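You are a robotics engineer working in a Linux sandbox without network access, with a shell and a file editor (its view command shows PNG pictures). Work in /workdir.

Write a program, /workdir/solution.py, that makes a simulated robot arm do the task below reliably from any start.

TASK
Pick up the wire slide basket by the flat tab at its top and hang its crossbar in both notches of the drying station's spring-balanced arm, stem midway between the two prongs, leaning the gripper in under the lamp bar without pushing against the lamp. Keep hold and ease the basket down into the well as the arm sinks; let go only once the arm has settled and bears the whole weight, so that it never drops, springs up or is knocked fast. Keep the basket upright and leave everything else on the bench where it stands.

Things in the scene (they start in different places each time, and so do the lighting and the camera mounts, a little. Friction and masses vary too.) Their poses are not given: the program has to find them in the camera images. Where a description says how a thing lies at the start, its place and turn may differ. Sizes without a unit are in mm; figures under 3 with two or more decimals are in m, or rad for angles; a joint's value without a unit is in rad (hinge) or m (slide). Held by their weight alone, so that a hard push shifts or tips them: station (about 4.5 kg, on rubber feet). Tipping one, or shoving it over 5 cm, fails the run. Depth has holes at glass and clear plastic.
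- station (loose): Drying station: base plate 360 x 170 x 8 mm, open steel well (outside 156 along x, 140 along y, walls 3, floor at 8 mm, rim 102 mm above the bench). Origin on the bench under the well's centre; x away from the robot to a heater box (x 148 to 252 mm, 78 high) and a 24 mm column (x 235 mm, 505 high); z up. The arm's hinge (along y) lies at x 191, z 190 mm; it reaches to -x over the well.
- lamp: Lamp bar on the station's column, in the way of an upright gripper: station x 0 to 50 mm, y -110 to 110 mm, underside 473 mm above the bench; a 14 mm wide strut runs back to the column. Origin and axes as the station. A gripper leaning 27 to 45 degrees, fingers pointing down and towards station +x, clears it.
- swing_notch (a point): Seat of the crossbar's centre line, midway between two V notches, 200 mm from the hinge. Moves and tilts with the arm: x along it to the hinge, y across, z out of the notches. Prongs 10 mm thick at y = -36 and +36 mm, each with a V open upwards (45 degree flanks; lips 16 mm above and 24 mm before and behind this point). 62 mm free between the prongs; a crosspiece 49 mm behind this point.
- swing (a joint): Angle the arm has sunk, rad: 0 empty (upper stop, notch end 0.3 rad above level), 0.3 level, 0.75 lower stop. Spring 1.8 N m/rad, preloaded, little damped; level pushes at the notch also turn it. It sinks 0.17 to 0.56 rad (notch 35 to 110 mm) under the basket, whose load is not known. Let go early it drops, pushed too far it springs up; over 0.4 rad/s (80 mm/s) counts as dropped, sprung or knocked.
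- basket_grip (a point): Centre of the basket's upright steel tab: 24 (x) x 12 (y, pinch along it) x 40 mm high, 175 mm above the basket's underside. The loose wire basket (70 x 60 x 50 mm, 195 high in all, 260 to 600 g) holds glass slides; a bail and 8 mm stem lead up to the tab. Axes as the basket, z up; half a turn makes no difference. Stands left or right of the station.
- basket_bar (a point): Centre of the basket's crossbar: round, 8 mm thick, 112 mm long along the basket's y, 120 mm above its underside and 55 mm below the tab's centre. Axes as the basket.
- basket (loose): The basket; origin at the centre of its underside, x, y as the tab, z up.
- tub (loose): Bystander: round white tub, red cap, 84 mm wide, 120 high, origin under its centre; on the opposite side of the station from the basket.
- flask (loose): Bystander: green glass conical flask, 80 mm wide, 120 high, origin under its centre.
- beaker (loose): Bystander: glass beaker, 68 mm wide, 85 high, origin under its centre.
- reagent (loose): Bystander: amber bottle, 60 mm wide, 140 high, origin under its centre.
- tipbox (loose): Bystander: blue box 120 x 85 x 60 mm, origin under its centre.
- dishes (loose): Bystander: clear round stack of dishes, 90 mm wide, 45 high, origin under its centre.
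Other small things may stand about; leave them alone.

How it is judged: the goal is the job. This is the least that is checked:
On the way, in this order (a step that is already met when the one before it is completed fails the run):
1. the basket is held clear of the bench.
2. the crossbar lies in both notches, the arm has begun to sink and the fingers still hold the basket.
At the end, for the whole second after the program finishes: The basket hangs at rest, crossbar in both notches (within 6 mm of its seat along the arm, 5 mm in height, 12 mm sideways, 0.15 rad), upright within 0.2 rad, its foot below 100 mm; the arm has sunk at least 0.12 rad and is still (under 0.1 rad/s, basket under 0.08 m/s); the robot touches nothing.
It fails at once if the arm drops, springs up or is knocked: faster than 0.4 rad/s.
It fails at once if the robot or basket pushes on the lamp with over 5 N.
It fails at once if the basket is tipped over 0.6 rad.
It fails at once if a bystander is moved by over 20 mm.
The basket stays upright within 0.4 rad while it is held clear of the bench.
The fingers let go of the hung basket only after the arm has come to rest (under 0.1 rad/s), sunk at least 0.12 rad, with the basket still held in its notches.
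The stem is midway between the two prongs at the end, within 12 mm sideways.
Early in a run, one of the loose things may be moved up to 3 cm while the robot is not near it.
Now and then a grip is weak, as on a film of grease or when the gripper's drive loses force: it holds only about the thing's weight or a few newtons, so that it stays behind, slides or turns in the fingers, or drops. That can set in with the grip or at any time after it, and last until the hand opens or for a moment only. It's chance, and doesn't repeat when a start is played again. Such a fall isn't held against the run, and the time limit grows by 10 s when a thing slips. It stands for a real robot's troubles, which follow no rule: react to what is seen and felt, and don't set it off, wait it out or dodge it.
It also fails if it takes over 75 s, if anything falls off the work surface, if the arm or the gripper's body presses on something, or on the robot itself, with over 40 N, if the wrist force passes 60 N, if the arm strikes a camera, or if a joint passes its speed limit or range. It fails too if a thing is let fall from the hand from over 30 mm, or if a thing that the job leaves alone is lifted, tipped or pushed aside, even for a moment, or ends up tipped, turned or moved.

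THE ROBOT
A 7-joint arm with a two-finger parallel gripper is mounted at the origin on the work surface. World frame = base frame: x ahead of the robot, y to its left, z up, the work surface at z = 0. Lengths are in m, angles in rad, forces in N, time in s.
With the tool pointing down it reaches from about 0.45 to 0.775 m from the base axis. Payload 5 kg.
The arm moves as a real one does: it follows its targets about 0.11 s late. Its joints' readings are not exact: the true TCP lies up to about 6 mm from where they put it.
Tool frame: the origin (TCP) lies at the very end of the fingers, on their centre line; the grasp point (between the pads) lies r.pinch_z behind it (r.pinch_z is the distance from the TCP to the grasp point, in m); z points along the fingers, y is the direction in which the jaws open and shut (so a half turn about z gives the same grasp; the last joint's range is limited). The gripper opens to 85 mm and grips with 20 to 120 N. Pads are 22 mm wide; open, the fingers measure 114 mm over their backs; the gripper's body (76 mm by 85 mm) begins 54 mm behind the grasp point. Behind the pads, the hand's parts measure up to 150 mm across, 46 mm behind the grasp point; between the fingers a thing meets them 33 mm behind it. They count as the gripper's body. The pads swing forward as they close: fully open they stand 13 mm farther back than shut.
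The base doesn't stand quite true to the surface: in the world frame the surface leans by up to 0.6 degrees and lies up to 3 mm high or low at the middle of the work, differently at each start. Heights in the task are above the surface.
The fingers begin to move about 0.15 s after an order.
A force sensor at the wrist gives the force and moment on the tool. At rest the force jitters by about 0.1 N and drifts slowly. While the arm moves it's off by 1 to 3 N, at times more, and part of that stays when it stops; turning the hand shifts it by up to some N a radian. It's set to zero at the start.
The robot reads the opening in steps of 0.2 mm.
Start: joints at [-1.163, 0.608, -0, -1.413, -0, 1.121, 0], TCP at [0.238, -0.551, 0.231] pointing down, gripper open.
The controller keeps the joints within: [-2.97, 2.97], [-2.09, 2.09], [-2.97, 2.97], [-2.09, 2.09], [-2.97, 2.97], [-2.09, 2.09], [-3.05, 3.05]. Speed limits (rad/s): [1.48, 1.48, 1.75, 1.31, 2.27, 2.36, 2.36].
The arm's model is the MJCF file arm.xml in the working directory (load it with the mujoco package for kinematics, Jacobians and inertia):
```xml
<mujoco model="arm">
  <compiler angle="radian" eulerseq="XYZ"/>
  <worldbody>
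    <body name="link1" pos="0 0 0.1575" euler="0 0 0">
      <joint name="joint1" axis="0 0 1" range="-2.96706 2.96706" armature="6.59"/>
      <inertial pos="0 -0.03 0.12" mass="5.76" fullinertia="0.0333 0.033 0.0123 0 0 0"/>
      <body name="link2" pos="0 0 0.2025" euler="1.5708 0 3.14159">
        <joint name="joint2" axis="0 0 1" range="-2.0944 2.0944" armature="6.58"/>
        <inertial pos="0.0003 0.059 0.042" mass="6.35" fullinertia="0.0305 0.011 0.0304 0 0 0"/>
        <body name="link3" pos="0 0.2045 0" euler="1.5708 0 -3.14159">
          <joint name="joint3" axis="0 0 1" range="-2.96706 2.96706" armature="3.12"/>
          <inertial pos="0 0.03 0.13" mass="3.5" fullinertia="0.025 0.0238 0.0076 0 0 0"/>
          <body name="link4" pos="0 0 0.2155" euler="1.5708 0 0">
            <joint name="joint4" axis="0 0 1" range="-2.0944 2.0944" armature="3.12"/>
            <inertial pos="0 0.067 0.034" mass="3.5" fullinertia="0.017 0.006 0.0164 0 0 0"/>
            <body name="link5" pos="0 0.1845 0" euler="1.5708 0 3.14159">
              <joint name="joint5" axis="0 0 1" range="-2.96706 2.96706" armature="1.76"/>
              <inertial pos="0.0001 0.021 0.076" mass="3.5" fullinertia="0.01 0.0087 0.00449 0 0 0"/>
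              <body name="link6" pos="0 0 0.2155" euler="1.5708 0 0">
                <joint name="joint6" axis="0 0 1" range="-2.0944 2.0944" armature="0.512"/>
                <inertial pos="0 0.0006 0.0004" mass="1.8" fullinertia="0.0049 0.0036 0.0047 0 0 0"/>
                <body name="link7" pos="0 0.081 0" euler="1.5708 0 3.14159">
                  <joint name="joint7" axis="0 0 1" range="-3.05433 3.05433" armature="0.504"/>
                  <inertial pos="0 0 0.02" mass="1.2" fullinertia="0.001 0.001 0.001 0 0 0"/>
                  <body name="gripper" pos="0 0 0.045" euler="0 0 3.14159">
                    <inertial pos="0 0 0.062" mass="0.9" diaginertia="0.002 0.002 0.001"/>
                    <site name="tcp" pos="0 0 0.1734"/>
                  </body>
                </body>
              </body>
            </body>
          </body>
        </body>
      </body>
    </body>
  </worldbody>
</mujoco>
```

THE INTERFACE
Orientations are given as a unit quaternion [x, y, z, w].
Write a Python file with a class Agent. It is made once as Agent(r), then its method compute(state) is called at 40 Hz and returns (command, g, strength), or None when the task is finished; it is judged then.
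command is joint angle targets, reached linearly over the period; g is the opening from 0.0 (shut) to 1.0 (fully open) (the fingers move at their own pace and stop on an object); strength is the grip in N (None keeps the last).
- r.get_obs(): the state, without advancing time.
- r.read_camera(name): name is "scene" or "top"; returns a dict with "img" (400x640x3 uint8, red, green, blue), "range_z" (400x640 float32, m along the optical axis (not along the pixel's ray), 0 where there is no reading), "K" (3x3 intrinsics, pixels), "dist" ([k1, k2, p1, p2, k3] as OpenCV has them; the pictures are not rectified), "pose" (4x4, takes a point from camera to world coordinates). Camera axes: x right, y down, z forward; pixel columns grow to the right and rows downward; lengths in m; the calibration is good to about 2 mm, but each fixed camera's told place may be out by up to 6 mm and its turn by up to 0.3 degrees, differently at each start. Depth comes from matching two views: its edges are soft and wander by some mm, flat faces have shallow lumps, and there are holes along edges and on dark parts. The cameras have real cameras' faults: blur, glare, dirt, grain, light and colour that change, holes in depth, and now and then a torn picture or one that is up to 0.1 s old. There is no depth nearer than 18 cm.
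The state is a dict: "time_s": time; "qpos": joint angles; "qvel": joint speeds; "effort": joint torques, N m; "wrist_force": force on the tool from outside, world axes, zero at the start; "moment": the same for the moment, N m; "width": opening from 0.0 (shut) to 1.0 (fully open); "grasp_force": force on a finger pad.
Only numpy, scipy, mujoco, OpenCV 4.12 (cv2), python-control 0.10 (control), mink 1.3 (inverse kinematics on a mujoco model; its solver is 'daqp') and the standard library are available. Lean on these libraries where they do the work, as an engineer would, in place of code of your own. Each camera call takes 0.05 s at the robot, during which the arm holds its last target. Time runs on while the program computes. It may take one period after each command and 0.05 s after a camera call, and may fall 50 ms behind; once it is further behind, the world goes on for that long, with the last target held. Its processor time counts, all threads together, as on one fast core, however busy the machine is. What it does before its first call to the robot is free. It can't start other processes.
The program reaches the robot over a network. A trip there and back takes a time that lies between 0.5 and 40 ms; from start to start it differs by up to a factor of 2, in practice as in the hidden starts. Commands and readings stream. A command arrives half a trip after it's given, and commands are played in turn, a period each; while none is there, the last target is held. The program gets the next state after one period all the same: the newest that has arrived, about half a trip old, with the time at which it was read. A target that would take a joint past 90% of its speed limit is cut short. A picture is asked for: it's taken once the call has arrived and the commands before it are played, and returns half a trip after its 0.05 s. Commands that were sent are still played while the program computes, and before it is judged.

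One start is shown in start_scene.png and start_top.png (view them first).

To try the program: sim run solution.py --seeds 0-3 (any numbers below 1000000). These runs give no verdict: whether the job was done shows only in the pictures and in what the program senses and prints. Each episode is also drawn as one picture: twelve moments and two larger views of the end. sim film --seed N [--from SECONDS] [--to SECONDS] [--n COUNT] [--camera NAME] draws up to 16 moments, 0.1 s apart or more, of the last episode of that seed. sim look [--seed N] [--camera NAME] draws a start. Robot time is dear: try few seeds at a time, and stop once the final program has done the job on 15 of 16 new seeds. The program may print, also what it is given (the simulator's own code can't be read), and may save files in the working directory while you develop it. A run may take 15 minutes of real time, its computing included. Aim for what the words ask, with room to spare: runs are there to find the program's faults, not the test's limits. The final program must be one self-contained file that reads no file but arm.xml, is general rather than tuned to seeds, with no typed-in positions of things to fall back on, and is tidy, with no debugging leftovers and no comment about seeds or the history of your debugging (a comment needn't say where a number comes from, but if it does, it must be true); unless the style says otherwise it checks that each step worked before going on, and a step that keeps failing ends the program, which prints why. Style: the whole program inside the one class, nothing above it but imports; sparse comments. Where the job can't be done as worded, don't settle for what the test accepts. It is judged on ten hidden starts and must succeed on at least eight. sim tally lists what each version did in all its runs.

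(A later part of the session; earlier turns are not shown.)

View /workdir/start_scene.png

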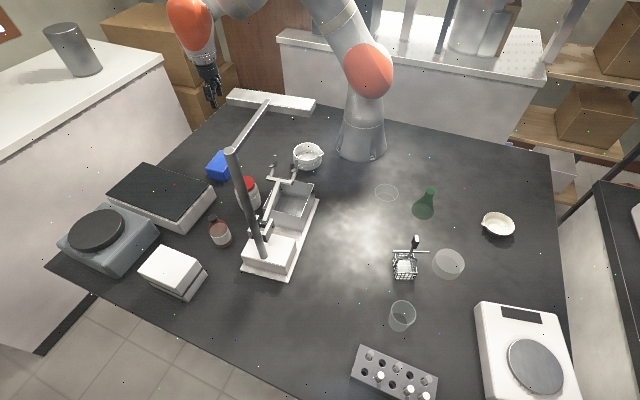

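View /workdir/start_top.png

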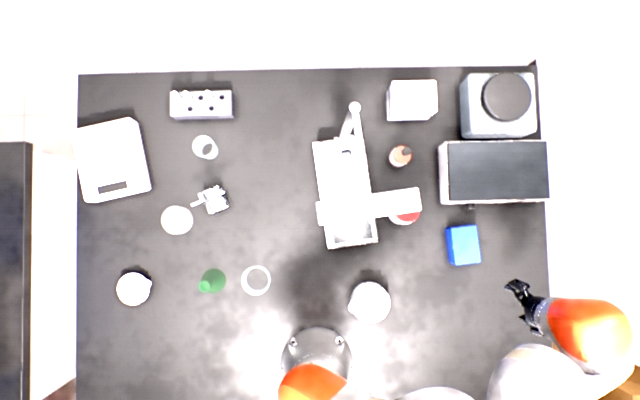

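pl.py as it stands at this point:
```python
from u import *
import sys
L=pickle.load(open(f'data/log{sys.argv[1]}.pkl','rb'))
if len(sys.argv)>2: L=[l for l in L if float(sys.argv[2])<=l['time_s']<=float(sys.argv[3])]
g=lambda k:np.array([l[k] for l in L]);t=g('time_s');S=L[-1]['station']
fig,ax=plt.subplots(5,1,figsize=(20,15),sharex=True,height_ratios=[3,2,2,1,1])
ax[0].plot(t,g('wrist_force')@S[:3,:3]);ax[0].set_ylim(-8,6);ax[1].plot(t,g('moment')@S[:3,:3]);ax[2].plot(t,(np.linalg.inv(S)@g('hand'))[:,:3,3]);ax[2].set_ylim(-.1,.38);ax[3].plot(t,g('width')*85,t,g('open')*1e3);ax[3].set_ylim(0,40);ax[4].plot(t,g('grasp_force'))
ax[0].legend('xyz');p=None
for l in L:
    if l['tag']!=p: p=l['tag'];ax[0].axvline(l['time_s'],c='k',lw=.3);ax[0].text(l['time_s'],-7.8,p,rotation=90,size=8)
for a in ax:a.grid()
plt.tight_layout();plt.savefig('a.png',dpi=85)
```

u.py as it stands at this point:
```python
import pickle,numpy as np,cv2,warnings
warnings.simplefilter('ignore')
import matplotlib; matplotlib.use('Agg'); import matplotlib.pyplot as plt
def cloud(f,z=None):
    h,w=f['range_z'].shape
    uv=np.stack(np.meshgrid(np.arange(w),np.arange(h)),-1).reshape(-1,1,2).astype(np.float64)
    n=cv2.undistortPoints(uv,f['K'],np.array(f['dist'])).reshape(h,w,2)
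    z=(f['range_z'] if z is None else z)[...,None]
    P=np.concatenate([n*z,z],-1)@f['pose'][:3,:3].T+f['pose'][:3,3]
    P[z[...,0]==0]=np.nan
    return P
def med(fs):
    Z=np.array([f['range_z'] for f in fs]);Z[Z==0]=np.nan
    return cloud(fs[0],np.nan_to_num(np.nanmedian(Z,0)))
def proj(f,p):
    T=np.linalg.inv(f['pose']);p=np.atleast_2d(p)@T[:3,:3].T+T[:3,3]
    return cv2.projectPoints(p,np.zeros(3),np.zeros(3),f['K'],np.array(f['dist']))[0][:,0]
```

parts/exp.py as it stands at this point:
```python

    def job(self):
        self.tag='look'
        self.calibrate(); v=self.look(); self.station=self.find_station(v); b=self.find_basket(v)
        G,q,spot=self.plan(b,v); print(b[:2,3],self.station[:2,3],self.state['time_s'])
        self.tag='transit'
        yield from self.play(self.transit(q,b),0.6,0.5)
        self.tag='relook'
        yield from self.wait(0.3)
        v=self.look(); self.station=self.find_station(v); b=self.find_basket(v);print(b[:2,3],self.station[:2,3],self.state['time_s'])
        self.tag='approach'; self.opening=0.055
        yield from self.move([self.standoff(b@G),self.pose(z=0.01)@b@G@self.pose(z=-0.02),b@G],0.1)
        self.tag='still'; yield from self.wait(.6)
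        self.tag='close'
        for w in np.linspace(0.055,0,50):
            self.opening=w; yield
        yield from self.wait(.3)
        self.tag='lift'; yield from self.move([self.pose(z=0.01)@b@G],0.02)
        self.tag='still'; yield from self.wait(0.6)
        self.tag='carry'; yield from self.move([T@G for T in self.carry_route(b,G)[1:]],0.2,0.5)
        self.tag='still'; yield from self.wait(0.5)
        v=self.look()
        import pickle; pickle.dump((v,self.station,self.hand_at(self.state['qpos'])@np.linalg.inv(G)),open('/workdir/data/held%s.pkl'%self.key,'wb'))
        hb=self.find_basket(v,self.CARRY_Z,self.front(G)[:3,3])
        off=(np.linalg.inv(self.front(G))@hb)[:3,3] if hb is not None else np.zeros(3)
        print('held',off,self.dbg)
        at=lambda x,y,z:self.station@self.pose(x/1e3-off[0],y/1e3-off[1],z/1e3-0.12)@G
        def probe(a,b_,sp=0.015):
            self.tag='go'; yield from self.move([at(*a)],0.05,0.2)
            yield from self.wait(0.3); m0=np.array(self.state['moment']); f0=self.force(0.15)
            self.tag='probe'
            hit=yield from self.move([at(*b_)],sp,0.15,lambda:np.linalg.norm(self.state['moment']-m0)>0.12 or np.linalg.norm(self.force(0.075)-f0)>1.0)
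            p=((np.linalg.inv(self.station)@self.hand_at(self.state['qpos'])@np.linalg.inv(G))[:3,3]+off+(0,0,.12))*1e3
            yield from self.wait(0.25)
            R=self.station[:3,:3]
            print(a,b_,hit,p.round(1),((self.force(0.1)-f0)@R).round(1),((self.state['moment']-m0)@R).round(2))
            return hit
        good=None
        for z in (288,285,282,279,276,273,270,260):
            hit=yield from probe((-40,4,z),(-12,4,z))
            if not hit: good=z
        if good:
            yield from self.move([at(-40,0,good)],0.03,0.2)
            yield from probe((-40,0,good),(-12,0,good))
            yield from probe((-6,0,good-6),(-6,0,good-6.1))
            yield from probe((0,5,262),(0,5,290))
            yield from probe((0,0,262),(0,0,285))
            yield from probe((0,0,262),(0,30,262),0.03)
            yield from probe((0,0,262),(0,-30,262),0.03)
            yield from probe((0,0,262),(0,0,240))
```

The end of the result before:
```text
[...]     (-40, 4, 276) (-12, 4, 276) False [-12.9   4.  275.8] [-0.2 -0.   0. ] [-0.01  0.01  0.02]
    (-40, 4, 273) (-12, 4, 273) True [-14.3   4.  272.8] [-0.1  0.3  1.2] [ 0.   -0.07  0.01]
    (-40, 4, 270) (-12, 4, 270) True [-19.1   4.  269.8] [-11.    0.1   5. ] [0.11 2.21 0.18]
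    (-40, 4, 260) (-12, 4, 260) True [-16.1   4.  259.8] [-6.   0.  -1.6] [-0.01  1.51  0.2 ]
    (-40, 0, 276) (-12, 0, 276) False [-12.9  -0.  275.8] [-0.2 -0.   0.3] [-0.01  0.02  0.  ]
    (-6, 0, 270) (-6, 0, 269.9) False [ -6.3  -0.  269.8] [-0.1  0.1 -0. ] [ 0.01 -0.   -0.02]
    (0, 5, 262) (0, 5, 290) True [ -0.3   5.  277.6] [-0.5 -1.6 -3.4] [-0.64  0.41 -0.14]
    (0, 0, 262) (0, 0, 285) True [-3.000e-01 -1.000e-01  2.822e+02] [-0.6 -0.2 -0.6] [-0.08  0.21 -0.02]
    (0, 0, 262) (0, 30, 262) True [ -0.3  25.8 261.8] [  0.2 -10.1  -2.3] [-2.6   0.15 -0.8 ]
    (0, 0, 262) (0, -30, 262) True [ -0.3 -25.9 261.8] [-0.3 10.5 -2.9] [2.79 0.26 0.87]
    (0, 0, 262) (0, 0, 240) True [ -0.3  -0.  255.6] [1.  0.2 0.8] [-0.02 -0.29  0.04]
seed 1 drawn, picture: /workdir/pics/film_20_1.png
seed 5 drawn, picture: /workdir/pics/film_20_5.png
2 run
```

```bash
cd /workdir; python - <<'E'
import pickle,numpy as np,itertools
np.set_printoptions(suppress=True,precision=2,linewidth=200)
for k in (812735,829671,189206):
    L=pickle.load(open(f'data/log{k}.pkl','rb'));print(k)
    for tag,g in itertools.groupby(L,lambda l:l['tag']):
        g=list(g)
        if tag in('still','go','release') and len(g)>15 and (g[0]['time_s']<32 or tag=='release'):
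            g=g[8:] if tag!='go' else g[-8:]
            if tag=='release': g=g[:160]; f=np.array([l['wrist_force'] for l in g]); f-=f.mean(0); print('ac',[round(float((f[i:]*f[:len(f)-i]).mean()/f.var()),2) for i in range(8)])
            print(tag,round(g[0]['time_s'],1),len(g),np.mean([l['wrist_force'] for l in g],0),np.std([l['wrist_force'] for l in g],0),np.mean([l['moment']@l['hand'][:3,:3] for l in g],0)*10, round(g[-1]['width']*85,1))
L=pickle.load(open(f'data/log812735.pkl','rb'))
for l in L:
    if 54.05<l['time_s']<54.75: print(round(l['open']*1e3,2),round(l['width']*85,2),round(l['grasp_force'],1),l['wrist_force'])
E
python pl.py 189206 0 25
```

View /workdir/a.png

```text
812735
still 5.3 32 [ 0.16 -0.76  0.12] [0.11 0.14 0.13] [ 0.06 10.43  0.15] 55.1
still 9.4 32 [ 0.11 -0.81 -5.61] [0.12 0.08 0.14] [ 0.13 21.32  0.2 ] 22.6
still 11.2 32 [ 0.22 -0.81 -5.65] [0.11 0.14 0.13] [ 0.16 21.33  0.16] 22.6
still 13.1 32 [ 0.13 -0.74 -5.44] [0.12 0.13 0.13] [ 0.15 21.3   0.19] 22.6
still 14.9 32 [ 0.05 -0.73 -5.67] [0.11 0.13 0.13] [ 0.14 21.3   0.18] 22.6
still 18.7 52 [ 0.3  -0.49 -5.51] [0.12 0.12 0.13] [ 0.15 21.24  0.21] 22.6
still 22.1 32 [ 0.31 -0.37 -5.58] [0.13 0.13 0.14] [ 0.18 21.24  0.22] 22.6
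still 25.6 32 [ 0.28 -0.32 -5.37] [0.12 0.1  0.1 ] [ 0.17 21.19  0.21] 22.6
still 28.0 32 [ 0.28 -0.75 -5.52] [0.12 0.1  0.09] [ 0.14 21.25  0.2 ] 22.6
still 30.1 32 [ 0.37 -0.32 -5.38] [0.1  0.12 0.11] [ 0.16 21.19  0.2 ] 22.6
ac [1.0, 0.04, 0.03, 0.12, 0.02, -0.05, 0.04, 0.03]
release 50.0 160 [ 2.13 -0.18  0.24] [0.12 0.13 0.13] [ 1.93 11.14 -1.52] 22.6
829671
still 5.3 16 [-1.04  2.5   2.72] [0.13 0.1  0.16] [-2.63 -5.3  -0.69] 55.1
still 8.4 16 [-0.38  3.4  -3.78] [0.13 0.08 0.09] [  0.03 -10.25  -0.55] 11.3
still 12.2 12 [-0.54  3.71 -3.71] [0.09 0.1  0.14] [  0.09 -10.31  -0.71] 11.3
go 13.8 8 [-0.56  3.95 -3.96] [0.15 0.16 0.13] [  0.08 -10.32  -0.76] 11.3
go 16.4 8 [-0.61  3.84 -3.83] [0.15 0.06 0.16] [  0.08 -10.43  -0.73] 11.3
go 18.9 8 [-0.52  3.86 -3.77] [0.14 0.11 0.13] [  0.08 -10.42  -0.72] 11.3
go 21.4 8 [-0.7   4.03 -3.7 ] [0.17 0.14 0.13] [  0.09 -10.37  -0.77] 11.3
go 24.0 8 [-0.64  3.93 -3.74] [0.13 0.12 0.15] [  0.06 -10.39  -0.73] 11.3
go 27.5 8 [-0.67  3.91 -3.79] [0.16 0.09 0.11] [  0.11 -10.39  -0.77] 11.3
go 30.9 8 [-0.48  3.82 -3.84] [0.15 0.09 0.11] [  0.1  -10.38  -0.75] 11.3
189206
still 7.6 16 [-2.6  -0.92 -1.13] [0.12 0.12 0.12] [-0.95 -6.14 -1.27] 55.1
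still 10.6 16 [-2.53 -0.91 -5.31] [0.14 0.12 0.17] [-0.9  -9.32 -1.25] 11.3
still 14.1 12 [-2.67 -1.39 -5.02] [0.1  0.09 0.24] [-0.95 -9.47 -1.35] 11.3
go 15.5 8 [-2.79 -1.43 -5.24] [0.12 0.18 0.14] [-1.06 -9.54 -1.43] 11.3
go 18.4 8 [-2.56 -1.41 -5.19] [0.14 0.12 0.1 ] [-1.09 -9.46 -1.4 ] 11.3
go 21.5 8 [-2.51 -1.4  -5.05] [0.13 0.12 0.14] [-1.01 -9.38 -1.32] 11.3
go 24.9 8 [-2.58 -1.43 -5.31] [0.1  0.18 0.13] [-1.11 -9.45 -1.36] 11.3
go 28.4 8 [-2.59 -1.46 -5.24] [0.14 0.15 0.15] [-1.04 -9.5  -1.36] 11.3
go 31.8 8 [-2.73 -1.5  -5.14] [0.1  0.16 0.15] [-1.03 -9.52 -1.38] 11.3
22.84 22.58 59.4 [ 2.04 -0.25  0.27]
22.97 22.58 59.4 [ 2.11 -0.22  0.06]
23.11 22.58 59.4 [ 2.14 -0.    0.46]
23.24 22.58 59.4 [ 1.97 -0.47  0.23]
23.37 22.58 59.4 [ 1.92 -0.28  0.24]
23.51 22.58 56.9 [ 2.26 -0.03  0.13]
23.64 22.78 52.2 [ 2.28 -0.1   0.23]
23.77 22.78 47.1 [2.09 0.12 0.03]
23.91 22.98 42.0 [2.09 0.35 0.38]
24.04 23.17 36.9 [2.19 0.44 0.08]
24.18 23.17 31.7 [2.04 0.95 0.13]
24.31 23.37 26.7 [1.87 0.56 0.11]
24.44 23.37 21.8 [1.78 0.38 0.17]
24.58 23.57 17.0 [ 0.98  0.36 -0.01]
24.71 23.57 12.6 [1.06 0.34 0.04]
24.84 23.77 7.0 [ 0.73  0.25 -0.29]
24.98 23.97 2.3 [ 1.21 -0.47  0.38]
25.11 23.97 0.6 [ 1.64 -1.28  0.36]
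25.24 24.16 0.5 [-0.68 -0.72 -0.3 ]
25.38 24.36 0.3 [-0.26 -0.33  0.16]
25.51 24.36 0.0 [ 0.41 -0.58  0.45]
25.64 24.56 0.4 [ 1.2  -0.45 -0.1 ]
25.78 24.76 0.1 [ 0.68 -0.49  0.56]
25.91 24.76 0.0 [ 0.49 -0.48  0.53]
26.05 24.96 0.1 [ 0.58 -0.66  0.5 ]
26.18 25.15 0.1 [ 0.74 -0.64  0.36]
26.31 25.15 0.0 [ 0.74 -0.66  0.74]
```

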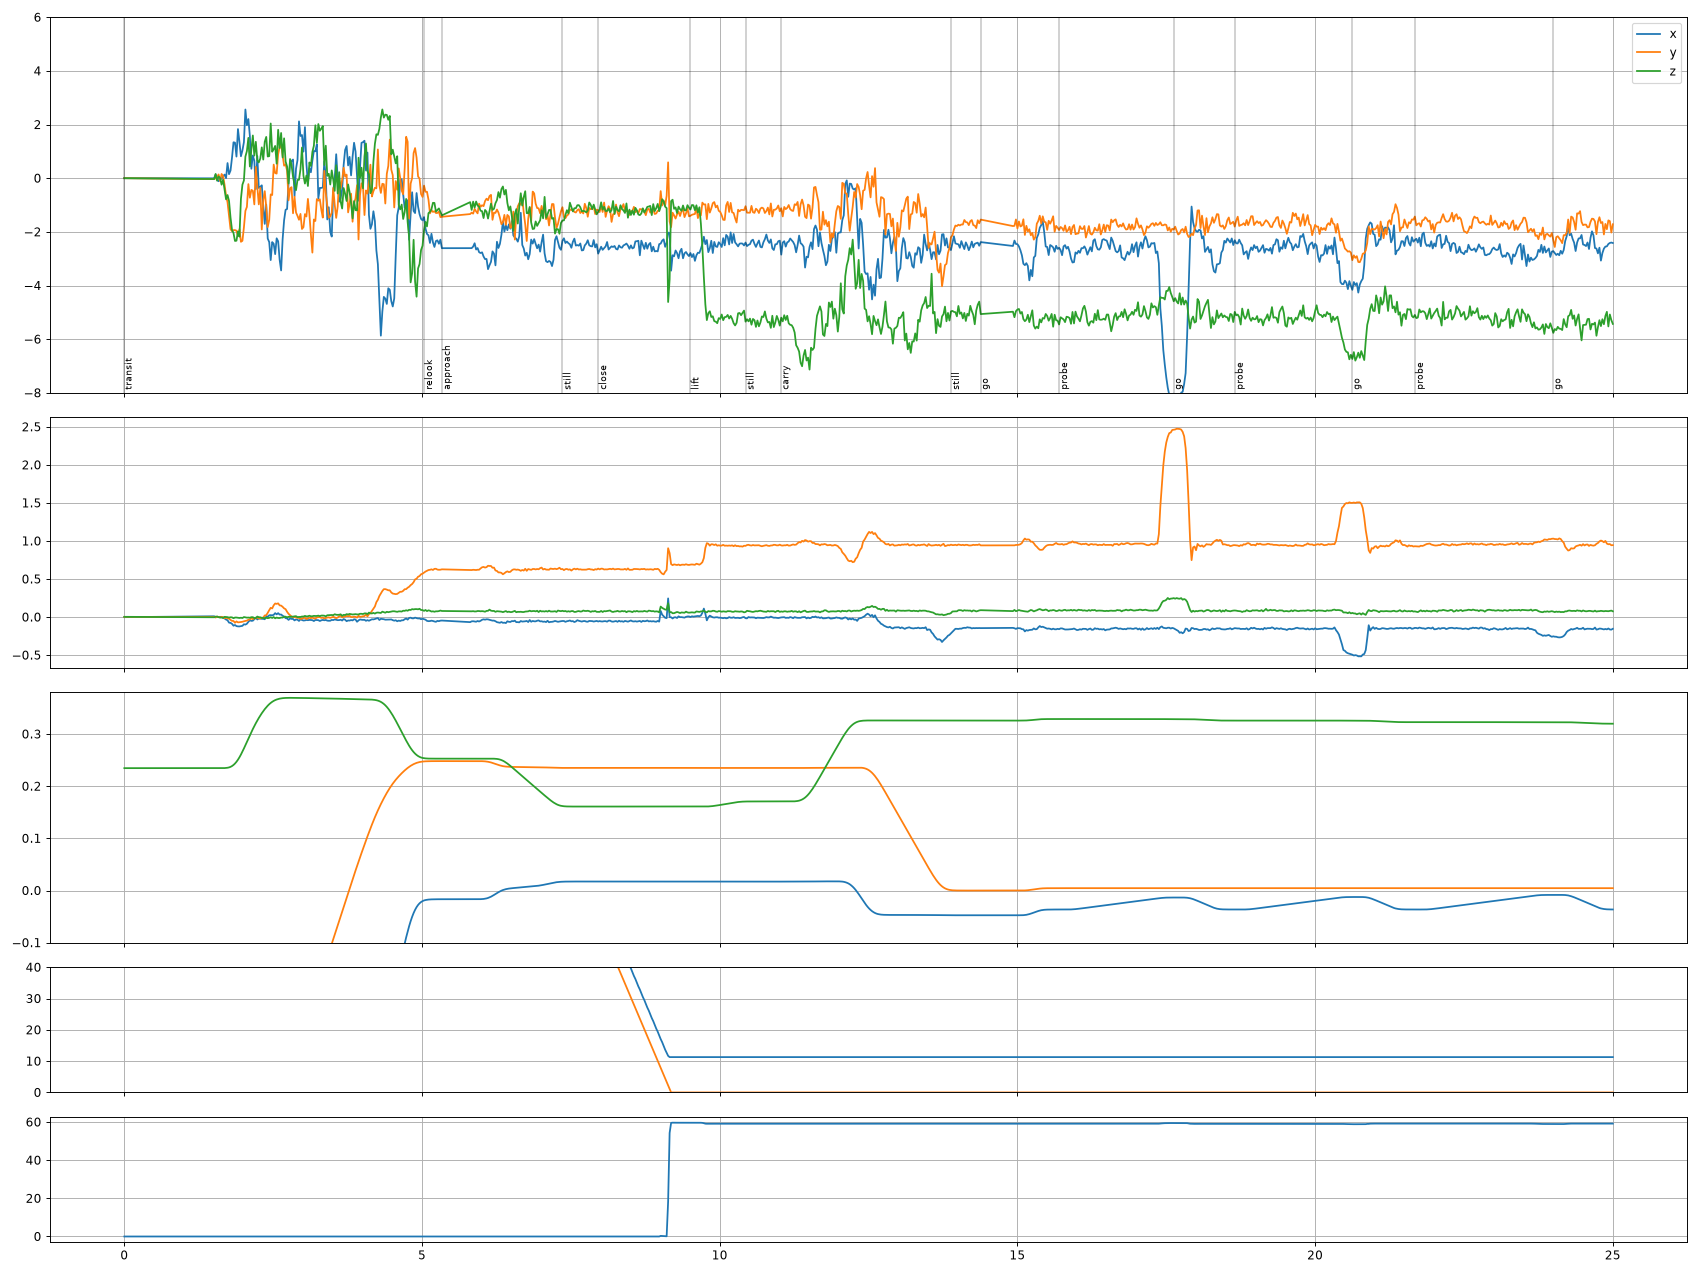

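```bash
cd /workdir; python pl.py 829671 2 13; sim film --seed 1 --from 4.6 --to 7.6 --n 4
```

View /workdir/a.png

```text
picture: /workdir/pics/part_1_1.png
```

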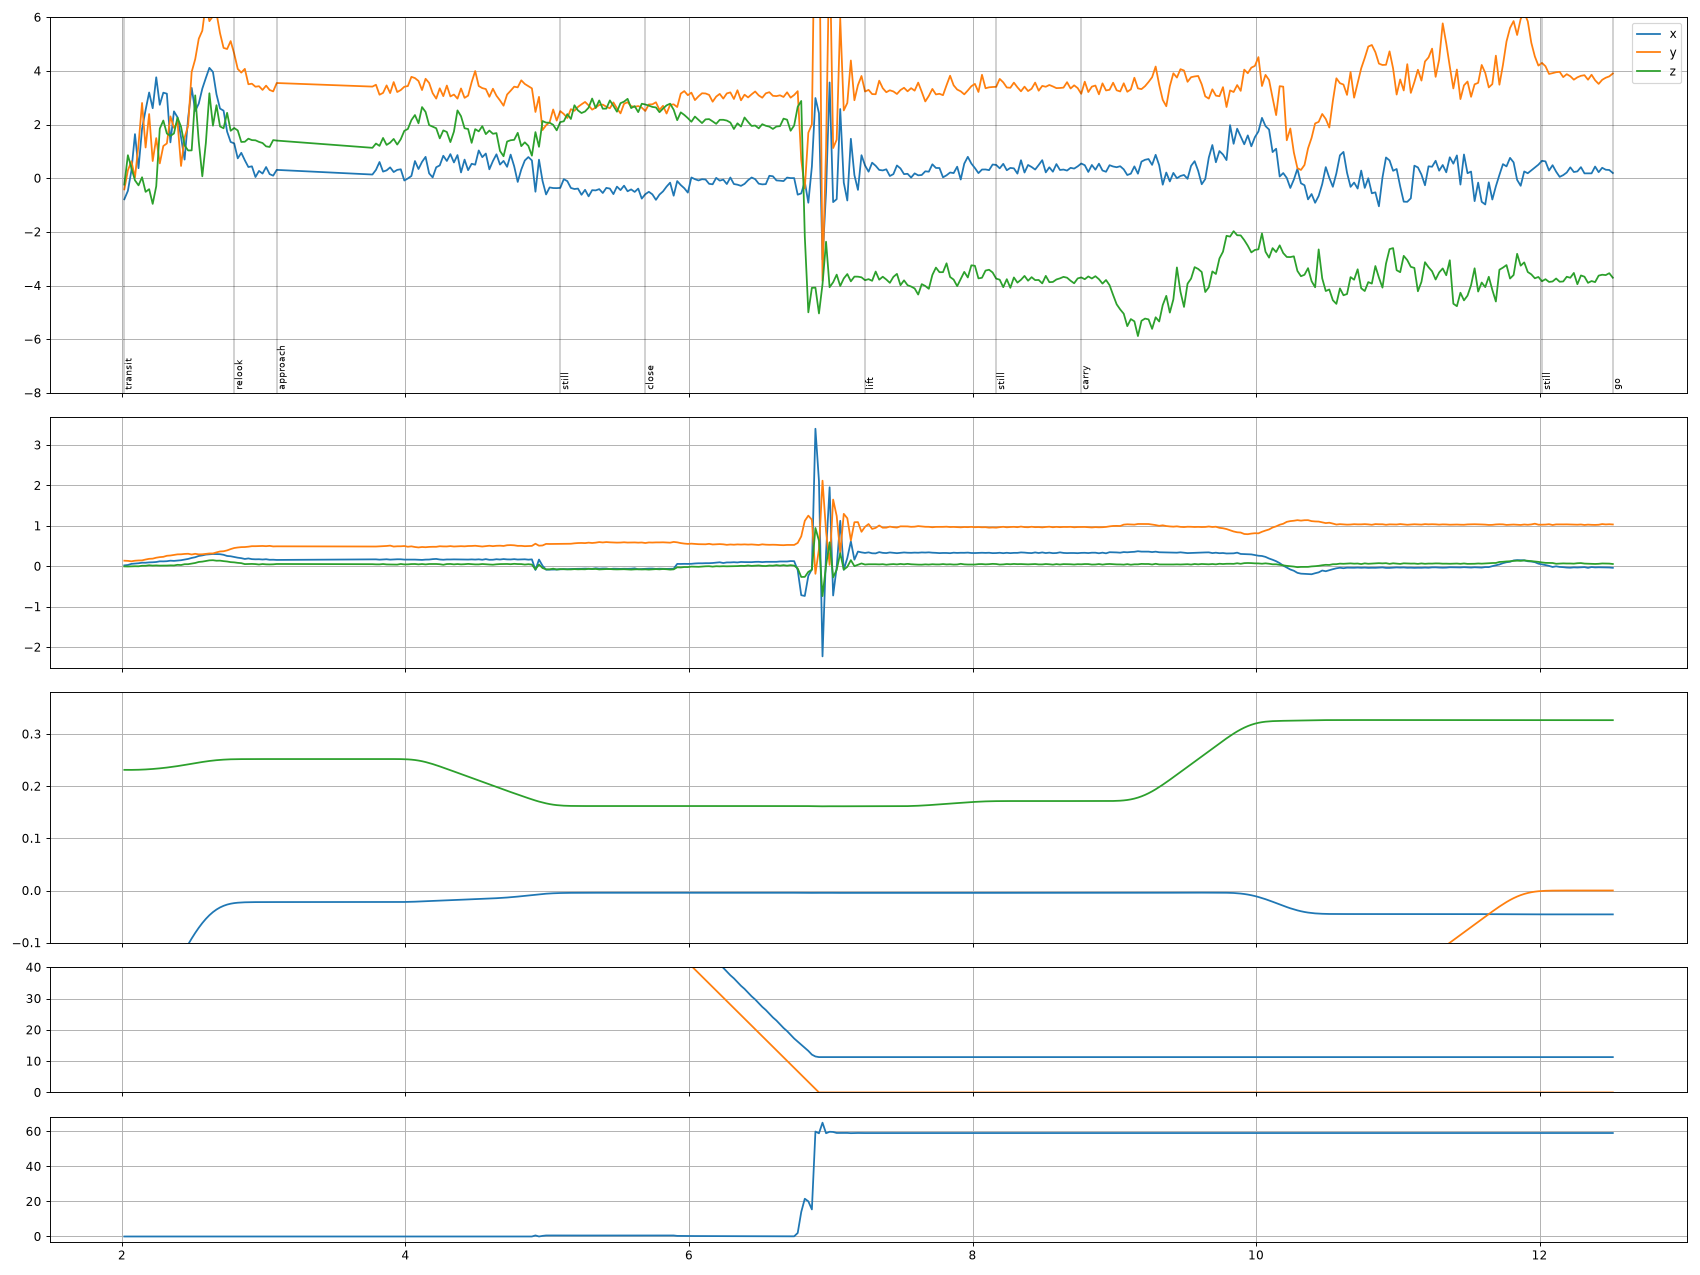

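```bash
cd /workdir; sim film --seed 1 --from 2.6 --to 5.6 --n 6 --camera top; python - <<'E'
import pickle,numpy as np,cv2,glob,os
L=pickle.load(open(f'data/log829671.pkl','rb'))
for l in L:
    if 5.5<l['time_s']<5.56 or 3<l['time_s']<3.06: print(l['time_s'],l['hand'][:3,3]-.0187*l['hand'][:3,2],l['hand'][:3,1],l['qpos']-l['q'])
f=max(glob.glob('pics/part*'),key=os.path.getmtime);im=cv2.imread(f);print(im.shape);os.system(f'cp {f} a.png')
E
```

View /workdir/a.png

```text
picture: /workdir/pics/part_2_1.png
3.0167 [ 0.61054335 -0.27810226  0.26816582] [-1.34184792e-01 -9.90956324e-01 -7.44176644e-05] [-3.13576742e-05  5.27575847e-06 -3.67649336e-06  2.86996756e-05
 -2.67190534e-05  9.56997718e-05  8.10479556e-05]
3.0417 [ 0.61055196 -0.27809957  0.26817074] [-1.34165097e-01 -9.90958992e-01 -4.97480806e-05] [-1.80926846e-05 -7.48194069e-07 -6.81760171e-06  1.87006180e-05
 -1.41086254e-05  5.20415395e-05  5.07046911e-05]
5.5167 [ 0.62911193 -0.27962632  0.17806199] [-1.31887196e-01 -9.91264717e-01  1.66399897e-04] [-6.45824433e-05 -5.36316042e-05 -1.09459983e-04  5.40130025e-05
 -1.71092881e-05 -1.07093438e-04 -5.50316932e-06]
5.5417 [ 0.62911355 -0.27962221  0.17806399] [-1.31871491e-01 -9.91266805e-01  1.74689949e-04] [-5.66651614e-05 -5.74988362e-05 -1.09987629e-04  5.41002909e-05
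 -2.61975719e-05 -1.03978366e-04 -7.21581565e-06]
(600, 1200, 3)
```

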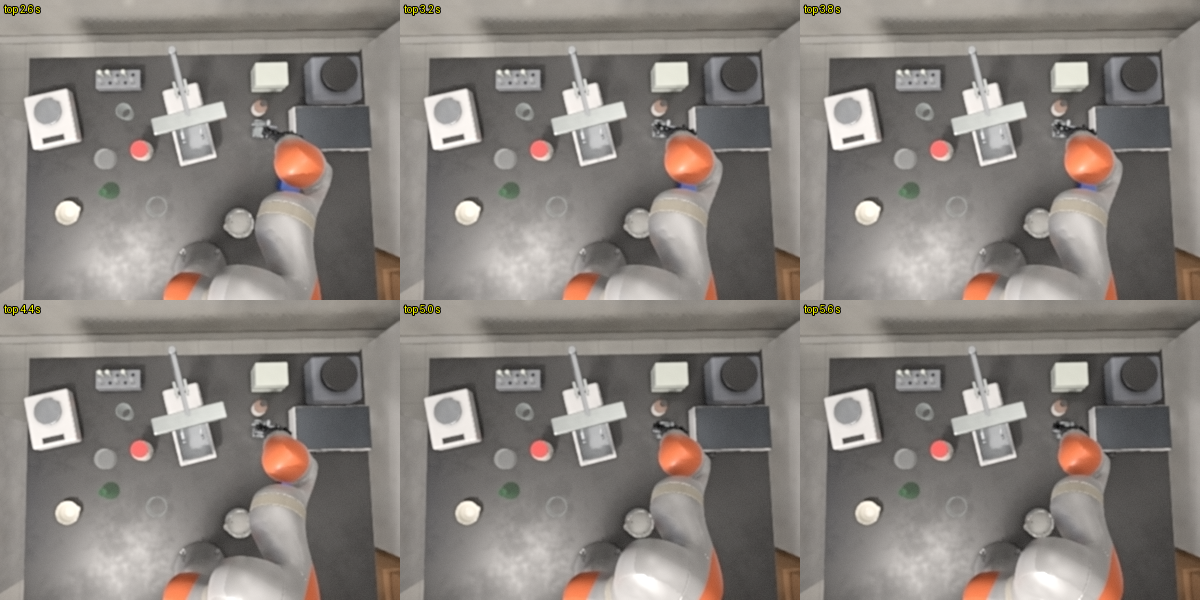

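```bash
cd /workdir; python - <<'E'
s=open('parts/exp.py').read()
a=s.index("        self.tag='approach'")
s=s[:a]+'''        shots=[]
        def snap():
            shots.append(([self.r.read_camera(n) for n in self.CAMERAS],self.hand_at(self.state['qpos']),self.width()))
        snap()
        self.tag='approach'
        yield from self.move([self.standoff(b@G),self.pose(z=0.01)@b@G@self.pose(z=-0.02),b@G],0.1)
        self.tag='still'; yield from self.wait(.4); snap()
        self.tag='close'
        for w0 in (0.085,0.055):
            for w in np.linspace(w0,w0-0.03,40):
                self.opening=w; yield
            yield from self.wait(.3); snap()
        self.opening=0; yield from self.wait(.8); snap()
        import pickle; pickle.dump((shots,self.cams,b),open('/workdir/data/pick%s.pkl'%self.key,'wb'))
'''
open('parts/exp2.py','w').write(s)
E
cat parts/{a,b,init,c,exp2,log}.py > exp.py; sim run exp.py --seeds 1,3; cat > v5.py <<'E'
from u import *
fig,ax=plt.subplots(4,5,figsize=(20,16))
for r,k in enumerate((829671,812735)):
    shots,cams,b=pickle.load(open(f'data/pick{k}.pkl','rb'))
    for i,(fs,h,w) in enumerate(shots):
        for j,n in enumerate(('top','scene')):
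            fr=dict(fs[j],pose=cams[n]['pose']);A=ax[2*r+j,i];A.imshow(fr['img'],interpolation='bicubic')
            ap=lambda T,p:np.array(p)@T[:3,:3].T+T[:3,3]
            for seg in ([[0,-.056,.12],[0,.056,.12]],[[-.012,-.006,.195],[.012,-.006,.195],[.012,.006,.195],[-.012,.006,.195],[-.012,-.006,.195]],[[-.035,-.03,.05],[.035,-.03,.05],[.035,.03,.05],[-.035,.03,.05],[-.035,-.03,.05]]):
                A.plot(*proj(fr,ap(b,seg)).T,'r',lw=.6)
            for s in(-1,1):A.plot(*proj(fr,ap(h,[[0,s*w/2,-.005],[0,s*w/2,-.04]])).T,'c',lw=1)
            u,v=proj(fr,ap(b,[0,0,.16]))[0];A.set_xlim(u-35,u+35);A.set_ylim(v+35,v-35);A.axis('off')
plt.tight_layout();plt.savefig('a.png',dpi=80)
E
python v5.py
```

View /workdir/a.png

```text
seed 1: ran (11.07 s, 0.68 s of it while the program computed)
  peaks (forces smoothed over 0.04 s; joint_speed as a share of its limit): {'wrist_N': 10.56, 'joint_speed': 0.44}
  printed:
    key 829671
    [ 0.62813736 -0.28078436] [0.57439825 0.02366486] 0.0
    [ 0.62891852 -0.28053431] [0.57438721 0.02365163] 3.2167
seed 3: ran (11.12 s, 0.78 s of it while the program computed)
  peaks (forces smoothed over 0.04 s; joint_speed as a share of its limit): {'wrist_N': 5.51, 'joint_speed': 0.54}
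  printed:
    key 812735
    [ 0.492721   -0.22457075] [0.47068779 0.00417683] 0.0
    [ 0.49247427 -0.22456723] [0.47078398 0.00413032] 3.3833
seed 1 drawn, picture: /workdir/pics/film_22_1.png
seed 3 drawn, picture: /workdir/pics/film_22_3.png
2 run
```

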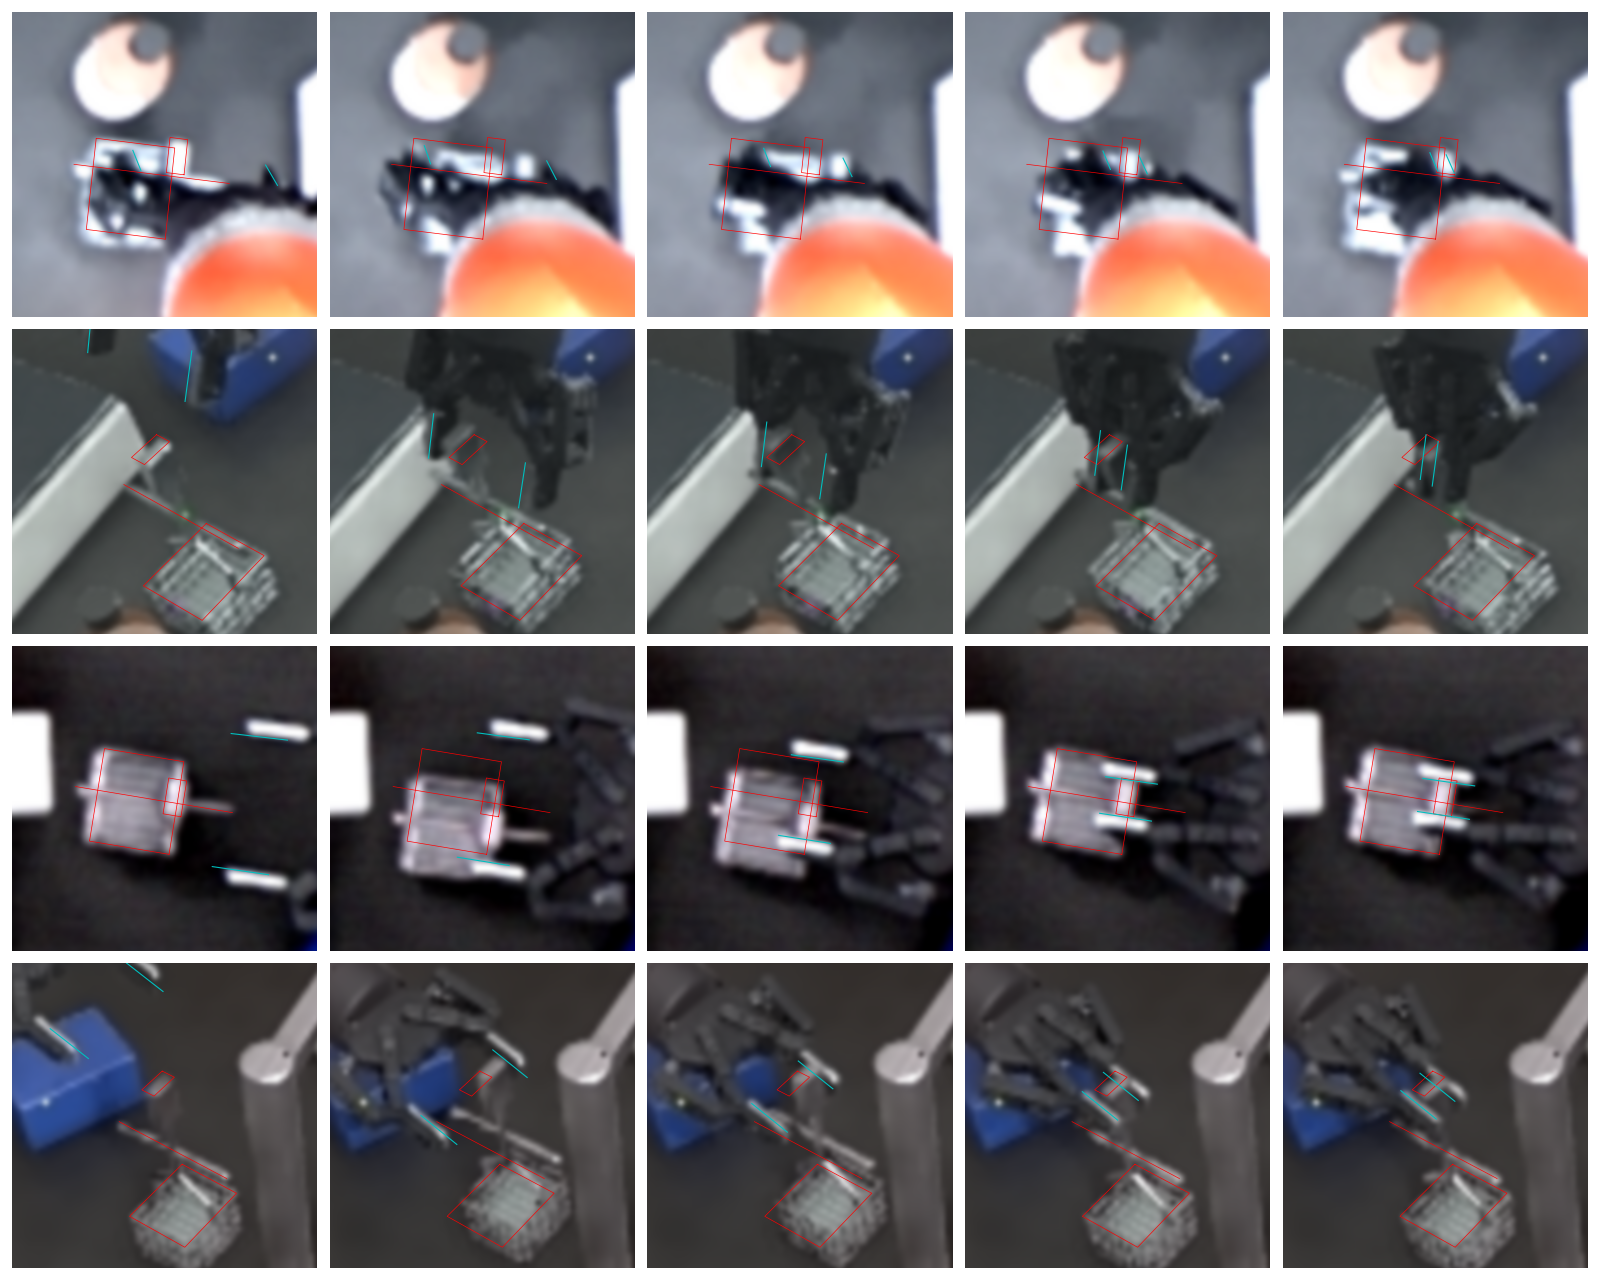

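```bash
cd /workdir; cat > parts/exp3.py <<'E'

    def job(self):
        self.calibrate(); v=self.look(); self.station=self.find_station(v); b=self.find_basket(v); b0=b; s0=self.station
        while self.state['time_s']<8:
            yield
            v=[self.view(n,self.capture(n,1)) for n in self.CAMERAS]
            b=self.find_basket(v,0,b0[:3,3]); 
            print(round(self.state['time_s'],2), None if b is None else (((b-b0)[:2,3]*1e3).round(),round(self.yaw_of(b)-self.yaw_of(b0),2)),((self.find_station(v)-s0)[:2,3]*1e3).round())
            yield from self.wait(0.2)
E
cat parts/{a,b,init,c,exp3,log}.py > exp.py; sim run exp.py --seeds 1,3,5
```

```text
seed 1: ran (9.74 s, 2.02 s of it while the program computed)
  peaks (forces smoothed over 0.04 s; joint_speed as a share of its limit): {'wrist_N': 0.03, 'joint_speed': 0.0}
  printed:
    key 829671
    1.43 (array([-0., -0.]), np.float64(-0.01)) [0. 0.]
    1.97 (array([0., 1.]), np.float64(-0.01)) [ 0. -0.]
    2.45 (array([-0., -0.]), np.float64(-0.01)) [-0. -0.]
    2.92 (array([-0., -1.]), np.float64(-0.01)) [ 0. -0.]
    3.4 (array([-0., -0.]), np.float64(-0.0)) [-0. -0.]
    3.92 (array([-0., -0.]), np.float64(-0.01)) [-0.  0.]
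    4.42 (array([1., 1.]), np.float64(-0.0)) [-0.  1.]
    4.88 (array([1., 1.]), np.float64(-0.01)) [-0.  0.]
    5.39 (array([-0.,  1.]), np.float64(-0.01)) [-0.  0.]
    5.91 (array([-0., -0.]), np.float64(-0.0)) [-0. -0.]
    6.38 (array([0., 0.]), np.float64(0.0)) [-0.  0.]
    6.86 (array([-0.,  0.]), np.float64(-0.0)) [-0.  0.]
    7.44 (array([-0.,  0.]), np.float64(-0.03)) [-0.  1.]
    7.98 (array([0., 1.]), np.float64(0.01)) [0. 0.]
seed 3: ran (9.52 s, 1.99 s of it while the program computed)
  peaks (forces smoothed over 0.04 s; joint_speed as a share of its limit): {'wrist_N': 0.03, 'joint_speed': 0.0}
  printed:
    key 812735
    1.29 (array([-0., -0.]), np.float64(0.0)) [0. 1.]
    1.82 (array([1., 0.]), np.float64(-0.02)) [-0. -1.]
    2.32 (array([ 0., -0.]), np.float64(-0.01)) [-0.  0.]
    2.75 (array([0., 0.]), np.float64(-0.01)) [-0.  1.]
    3.25 (array([1., 1.]), np.float64(-0.0)) [-0.  0.]
    3.77 (array([-0., -0.]), np.float64(-0.02)) [0. 1.]
    4.28 (array([ 0., -0.]), np.float64(-0.01)) [-0.  0.]
    4.78 (array([0., 0.]), np.float64(-0.02)) [-0.  1.]
    5.28 (array([ 1., -0.]), np.float64(0.02)) [-0.  0.]
    5.81 (array([ 0., -0.]), np.float64(-0.01)) [-0.  1.]
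    6.33 (array([0., 0.]), np.float64(-0.01)) [0. 1.]
    6.8 (array([-0.,  1.]), np.float64(-0.0)) [-0.  1.]
    7.28 (array([ 0., -0.]), np.float64(0.02)) [-0.  0.]
    7.75 (array([-0.,  1.]), np.float64(-0.02)) [-0.  0.]
seed 5: ran (9.77 s, 2.27 s of it while the program computed)
  peaks (forces smoothed over 0.04 s; joint_speed as a share of its limit): {'wrist_N': 0.04, 'joint_speed': 0.0}
  printed:
    key 189206
    1.46 (array([ 0., -0.]), np.float64(-0.01)) [-0. -0.]
    1.93 (array([0., 1.]), np.float64(0.0)) [-0. -0.]
    2.42 (array([-1.,  0.]), np.float64(0.01)) [-0.  0.]
    2.98 (array([-0., -0.]), np.float64(0.01)) [-0. -0.]
    3.48 (array([-0., -0.]), np.float64(0.02)) [-0. -0.]
    3.97 (array([0., 0.]), np.float64(0.01)) [-0.  1.]
    4.48 (array([1., 0.]), np.float64(-0.0)) [0. 0.]
    4.87 (array([1., 0.]), np.float64(0.01)) [-0.  0.]
    5.38 (array([ 0., -1.]), np.float64(0.01)) [0. 0.]
    6.08 (array([ 0., -0.]), np.float64(-0.0)) [-0. -0.]
    6.56 (array([-0.,  0.]), np.float64(0.02)) [-0.  0.]
    7.07 (array([-0., -0.]), np.float64(0.03)) [-0.  0.]
    7.49 (array([-0.,  0.]), np.float64(-0.0)) [-0.  1.]
    7.99 (array([-0.,  0.]), np.float64(0.01)) [0. 0.]
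seed 1 drawn, picture: /workdir/pics/film_25_1.png
seed 3 drawn, picture: /workdir/pics/film_25_3.png
seed 5 drawn, picture: /workdir/pics/film_25_5.png
3 run
```

```bash
cd /workdir; cat > parts/exp3.py <<'E'

    def job(self):
        self.calibrate(); v=self.look(); self.station=self.find_station(v); b=self.find_basket(v); b0=b; s0=self.station
        G,q,spot=self.plan(b,v)
        yield from self.play(self.transit(q,b),0.6,0.5)
        for h,T in ((0.06,2.5),(0.04,0.7),(0.02,0.7),(0.0,1.5)):
            yield from self.move([self.pose(z=h)@b0@G@self.pose(z=-0.035*h/0.06)],0.1,0.2)
            t=self.state['time_s']
            while self.state['time_s']<t+T:
                yield from self.wait(0.1)
                v=[self.view(n,self.capture(n,1)) for n in self.CAMERAS]
                b=self.find_basket(v,0,b0[:3,3]); 
                print(h,round(self.state['time_s'],2),self.dbg, None if b is None else (((b-b0)[:2,3]*1e3).round(),round(self.yaw_of(b)-self.yaw_of(b0),2)))
E
cat parts/{a,b,init,c,exp3,log}.py > exp.py; sim run exp.py --seeds 1,3,5
```

```text
seed 1: ran (13.09 s, 0.62 s of it while the program computed)
  peaks (forces smoothed over 0.04 s; joint_speed as a share of its limit): {'wrist_N': 3.76, 'joint_speed': 0.44}
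  printed:
    key 829671
    0.06 3.22 17 (array([1., 0.]), np.float64(-0.01))
    0.06 3.48 16 (array([1., 1.]), np.float64(-0.01))
    0.06 3.74 18 (array([1., 0.]), np.float64(-0.01))
    0.06 4.0 16 (array([1., 0.]), np.float64(-0.02))
    0.06 4.27 16 (array([1., 1.]), np.float64(-0.04))
    0.06 4.53 19 (array([ 0., -0.]), np.float64(-0.02))
    0.06 4.79 17 (array([ 1., -1.]), np.float64(-0.0))
    0.06 5.05 19 (array([ -9., -18.]), np.float64(-0.03))
    0.06 5.32 19 (array([ -7., -18.]), np.float64(-0.01))
    0.06 5.58 16 (array([ -8., -18.]), np.float64(-0.02))
    0.06 5.84 18 (array([ -7., -17.]), np.float64(-0.01))
    0.04 6.67 14 (array([ -7., -16.]), np.float64(-0.02))
    0.04 6.94 19 (array([ -8., -17.]), np.float64(-0.01))
    0.04 7.25 18 (array([ -8., -18.]), np.float64(-0.02))
    0.04 7.52 16 (array([ -8., -19.]), np.float64(-0.03))
    0.02 8.35 10 (array([ -7., -14.]), np.float64(0.0))
    0.02 8.62 10 (array([ -8., -18.]), np.float64(-0.02))
    0.02 8.93 10 (array([ -8., -15.]), np.float64(-0.02))
    0.02 9.2 10 (array([ -8., -18.]), np.float64(-0.04))
    0.0 10.03 7 (array([ -6., -16.]), np.float64(0.04))
    0.0 10.3 7 (array([ -5., -15.]), np.float64(0.03))
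    0.0 10.56 8 (array([ -7., -17.]), np.float64(0.0))
    0.0 10.82 7 (array([ -8., -18.]), np.float64(-0.02))
    0.0 11.08 8 (array([ -8., -17.]), np.float64(0.0))
    0.0 11.35 7 (array([ -7., -18.]), np.float64(-0.0))
    0.0 11.61 9 (array([ -6., -16.]), np.float64(0.03))
seed 3: ran (12.72 s, 0.54 s of it while the program computed)
  peaks (forces smoothed over 0.04 s; joint_speed as a share of its limit): {'wrist_N': 5.49, 'joint_speed': 0.54}
  printed:
    key 812735
    0.06 3.27 20 (array([-1., -0.]), np.float64(-0.02))
    0.06 3.53 21 (array([0., 0.]), np.float64(-0.0))
    0.06 3.79 20 (array([0., 0.]), np.float64(0.0))
    0.06 4.05 18 (array([-1., -1.]), np.float64(-0.0))
    0.06 4.37 19 (array([0., 1.]), np.float64(-0.0))
    0.06 4.62 20 (array([ 0., -0.]), np.float64(-0.0))
    0.06 4.88 16 (array([-21.,   1.]), np.float64(0.01))
    0.06 5.14 15 (array([-20.,   1.]), np.float64(0.03))
    0.06 5.4 19 (array([-20.,   1.]), np.float64(0.04))
    0.06 5.65 17 (array([-20.,   1.]), np.float64(0.01))
    0.06 5.9 14 (array([-20.,   1.]), np.float64(0.02))
    0.04 6.67 11 (array([-20.,   2.]), np.float64(0.02))
    0.04 6.92 16 (array([-20.,   2.]), np.float64(0.01))
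    0.04 7.17 14 (array([-20.,   1.]), np.float64(0.06))
    0.04 7.42 15 (array([-20.,   1.]), np.float64(0.01))
    0.02 8.2 8 (array([-19.,   3.]), np.float64(-0.01))
    0.02 8.45 5 None
    0.02 8.7 7 (array([-19.,   3.]), np.float64(0.02))
    0.02 8.95 8 (array([-19.,   2.]), np.float64(0.01))
    0.0 9.72 6 None
    0.0 9.97 6 None
    0.0 10.22 9 (array([-20.,   2.]), np.float64(0.02))
    0.0 10.47 5 None
    0.0 10.73 6 None
    0.0 10.99 8 (array([-18.,   4.]), np.float64(0.01))
    0.0 11.25 6 None
seed 5: ran (15.22 s, 0.9 s of it while the program computed)
  peaks (forces smoothed over 0.04 s; joint_speed as a share of its limit): {'wrist_N': 4.72, 'joint_speed': 0.7}
  printed:
    key 189206
    0.06 5.53 26 (array([ 18., -14.]), np.float64(0.01))
    0.06 5.78 26 (array([ 18., -14.]), np.float64(0.0))
    0.06 6.03 25 (array([ 18., -14.]), np.float64(0.02))
    0.06 6.33 24 (array([ 19., -13.]), np.float64(0.0))
    0.06 6.58 26 (array([ 18., -14.]), np.float64(0.0))
    0.06 6.83 27 (array([ 19., -13.]), np.float64(0.0))
    0.06 7.08 25 (array([ 19., -14.]), np.float64(0.01))
    0.06 7.34 27 (array([ 18., -14.]), np.float64(0.01))
    0.06 7.6 29 (array([ 19., -14.]), np.float64(0.0))
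    0.06 7.86 25 (array([ 18., -14.]), np.float64(0.01))
    0.06 8.12 24 (array([ 19., -13.]), np.float64(0.01))
    0.04 9.03 24 (array([ 19., -13.]), np.float64(0.01))
    0.04 9.28 25 (array([ 18., -14.]), np.float64(0.0))
    0.04 9.53 27 (array([ 18., -14.]), np.float64(0.0))
    0.04 9.78 25 (array([ 19., -14.]), np.float64(0.01))
    0.02 10.6 17 (array([ 19., -13.]), np.float64(0.02))
    0.02 10.85 16 (array([ 19., -13.]), np.float64(0.01))
    0.02 11.1 21 (array([ 18., -14.]), np.float64(0.01))
    0.02 11.35 18 (array([ 19., -14.]), np.float64(0.02))
    0.0 12.18 14 (array([ 18., -15.]), np.float64(0.01))
    0.0 12.44 15 (array([ 18., -15.]), np.float64(0.02))
    0.0 12.7 19 (array([ 19., -14.]), np.float64(-0.0))
    0.0 12.96 17 (array([ 19., -14.]), np.float64(-0.01))
    0.0 13.22 14 (array([ 18., -14.]), np.float64(0.01))
    0.0 13.47 14 (array([ 18., -15.]), np.float64(0.02))
    0.0 13.72 13 (array([ 19., -15.]), np.float64(0.01))
seed 1 drawn, picture: /workdir/pics/film_28_1.png
seed 3 drawn, picture: /workdir/pics/film_28_3.png
seed 5 drawn, picture: /workdir/pics/film_28_5.png
3 run
```

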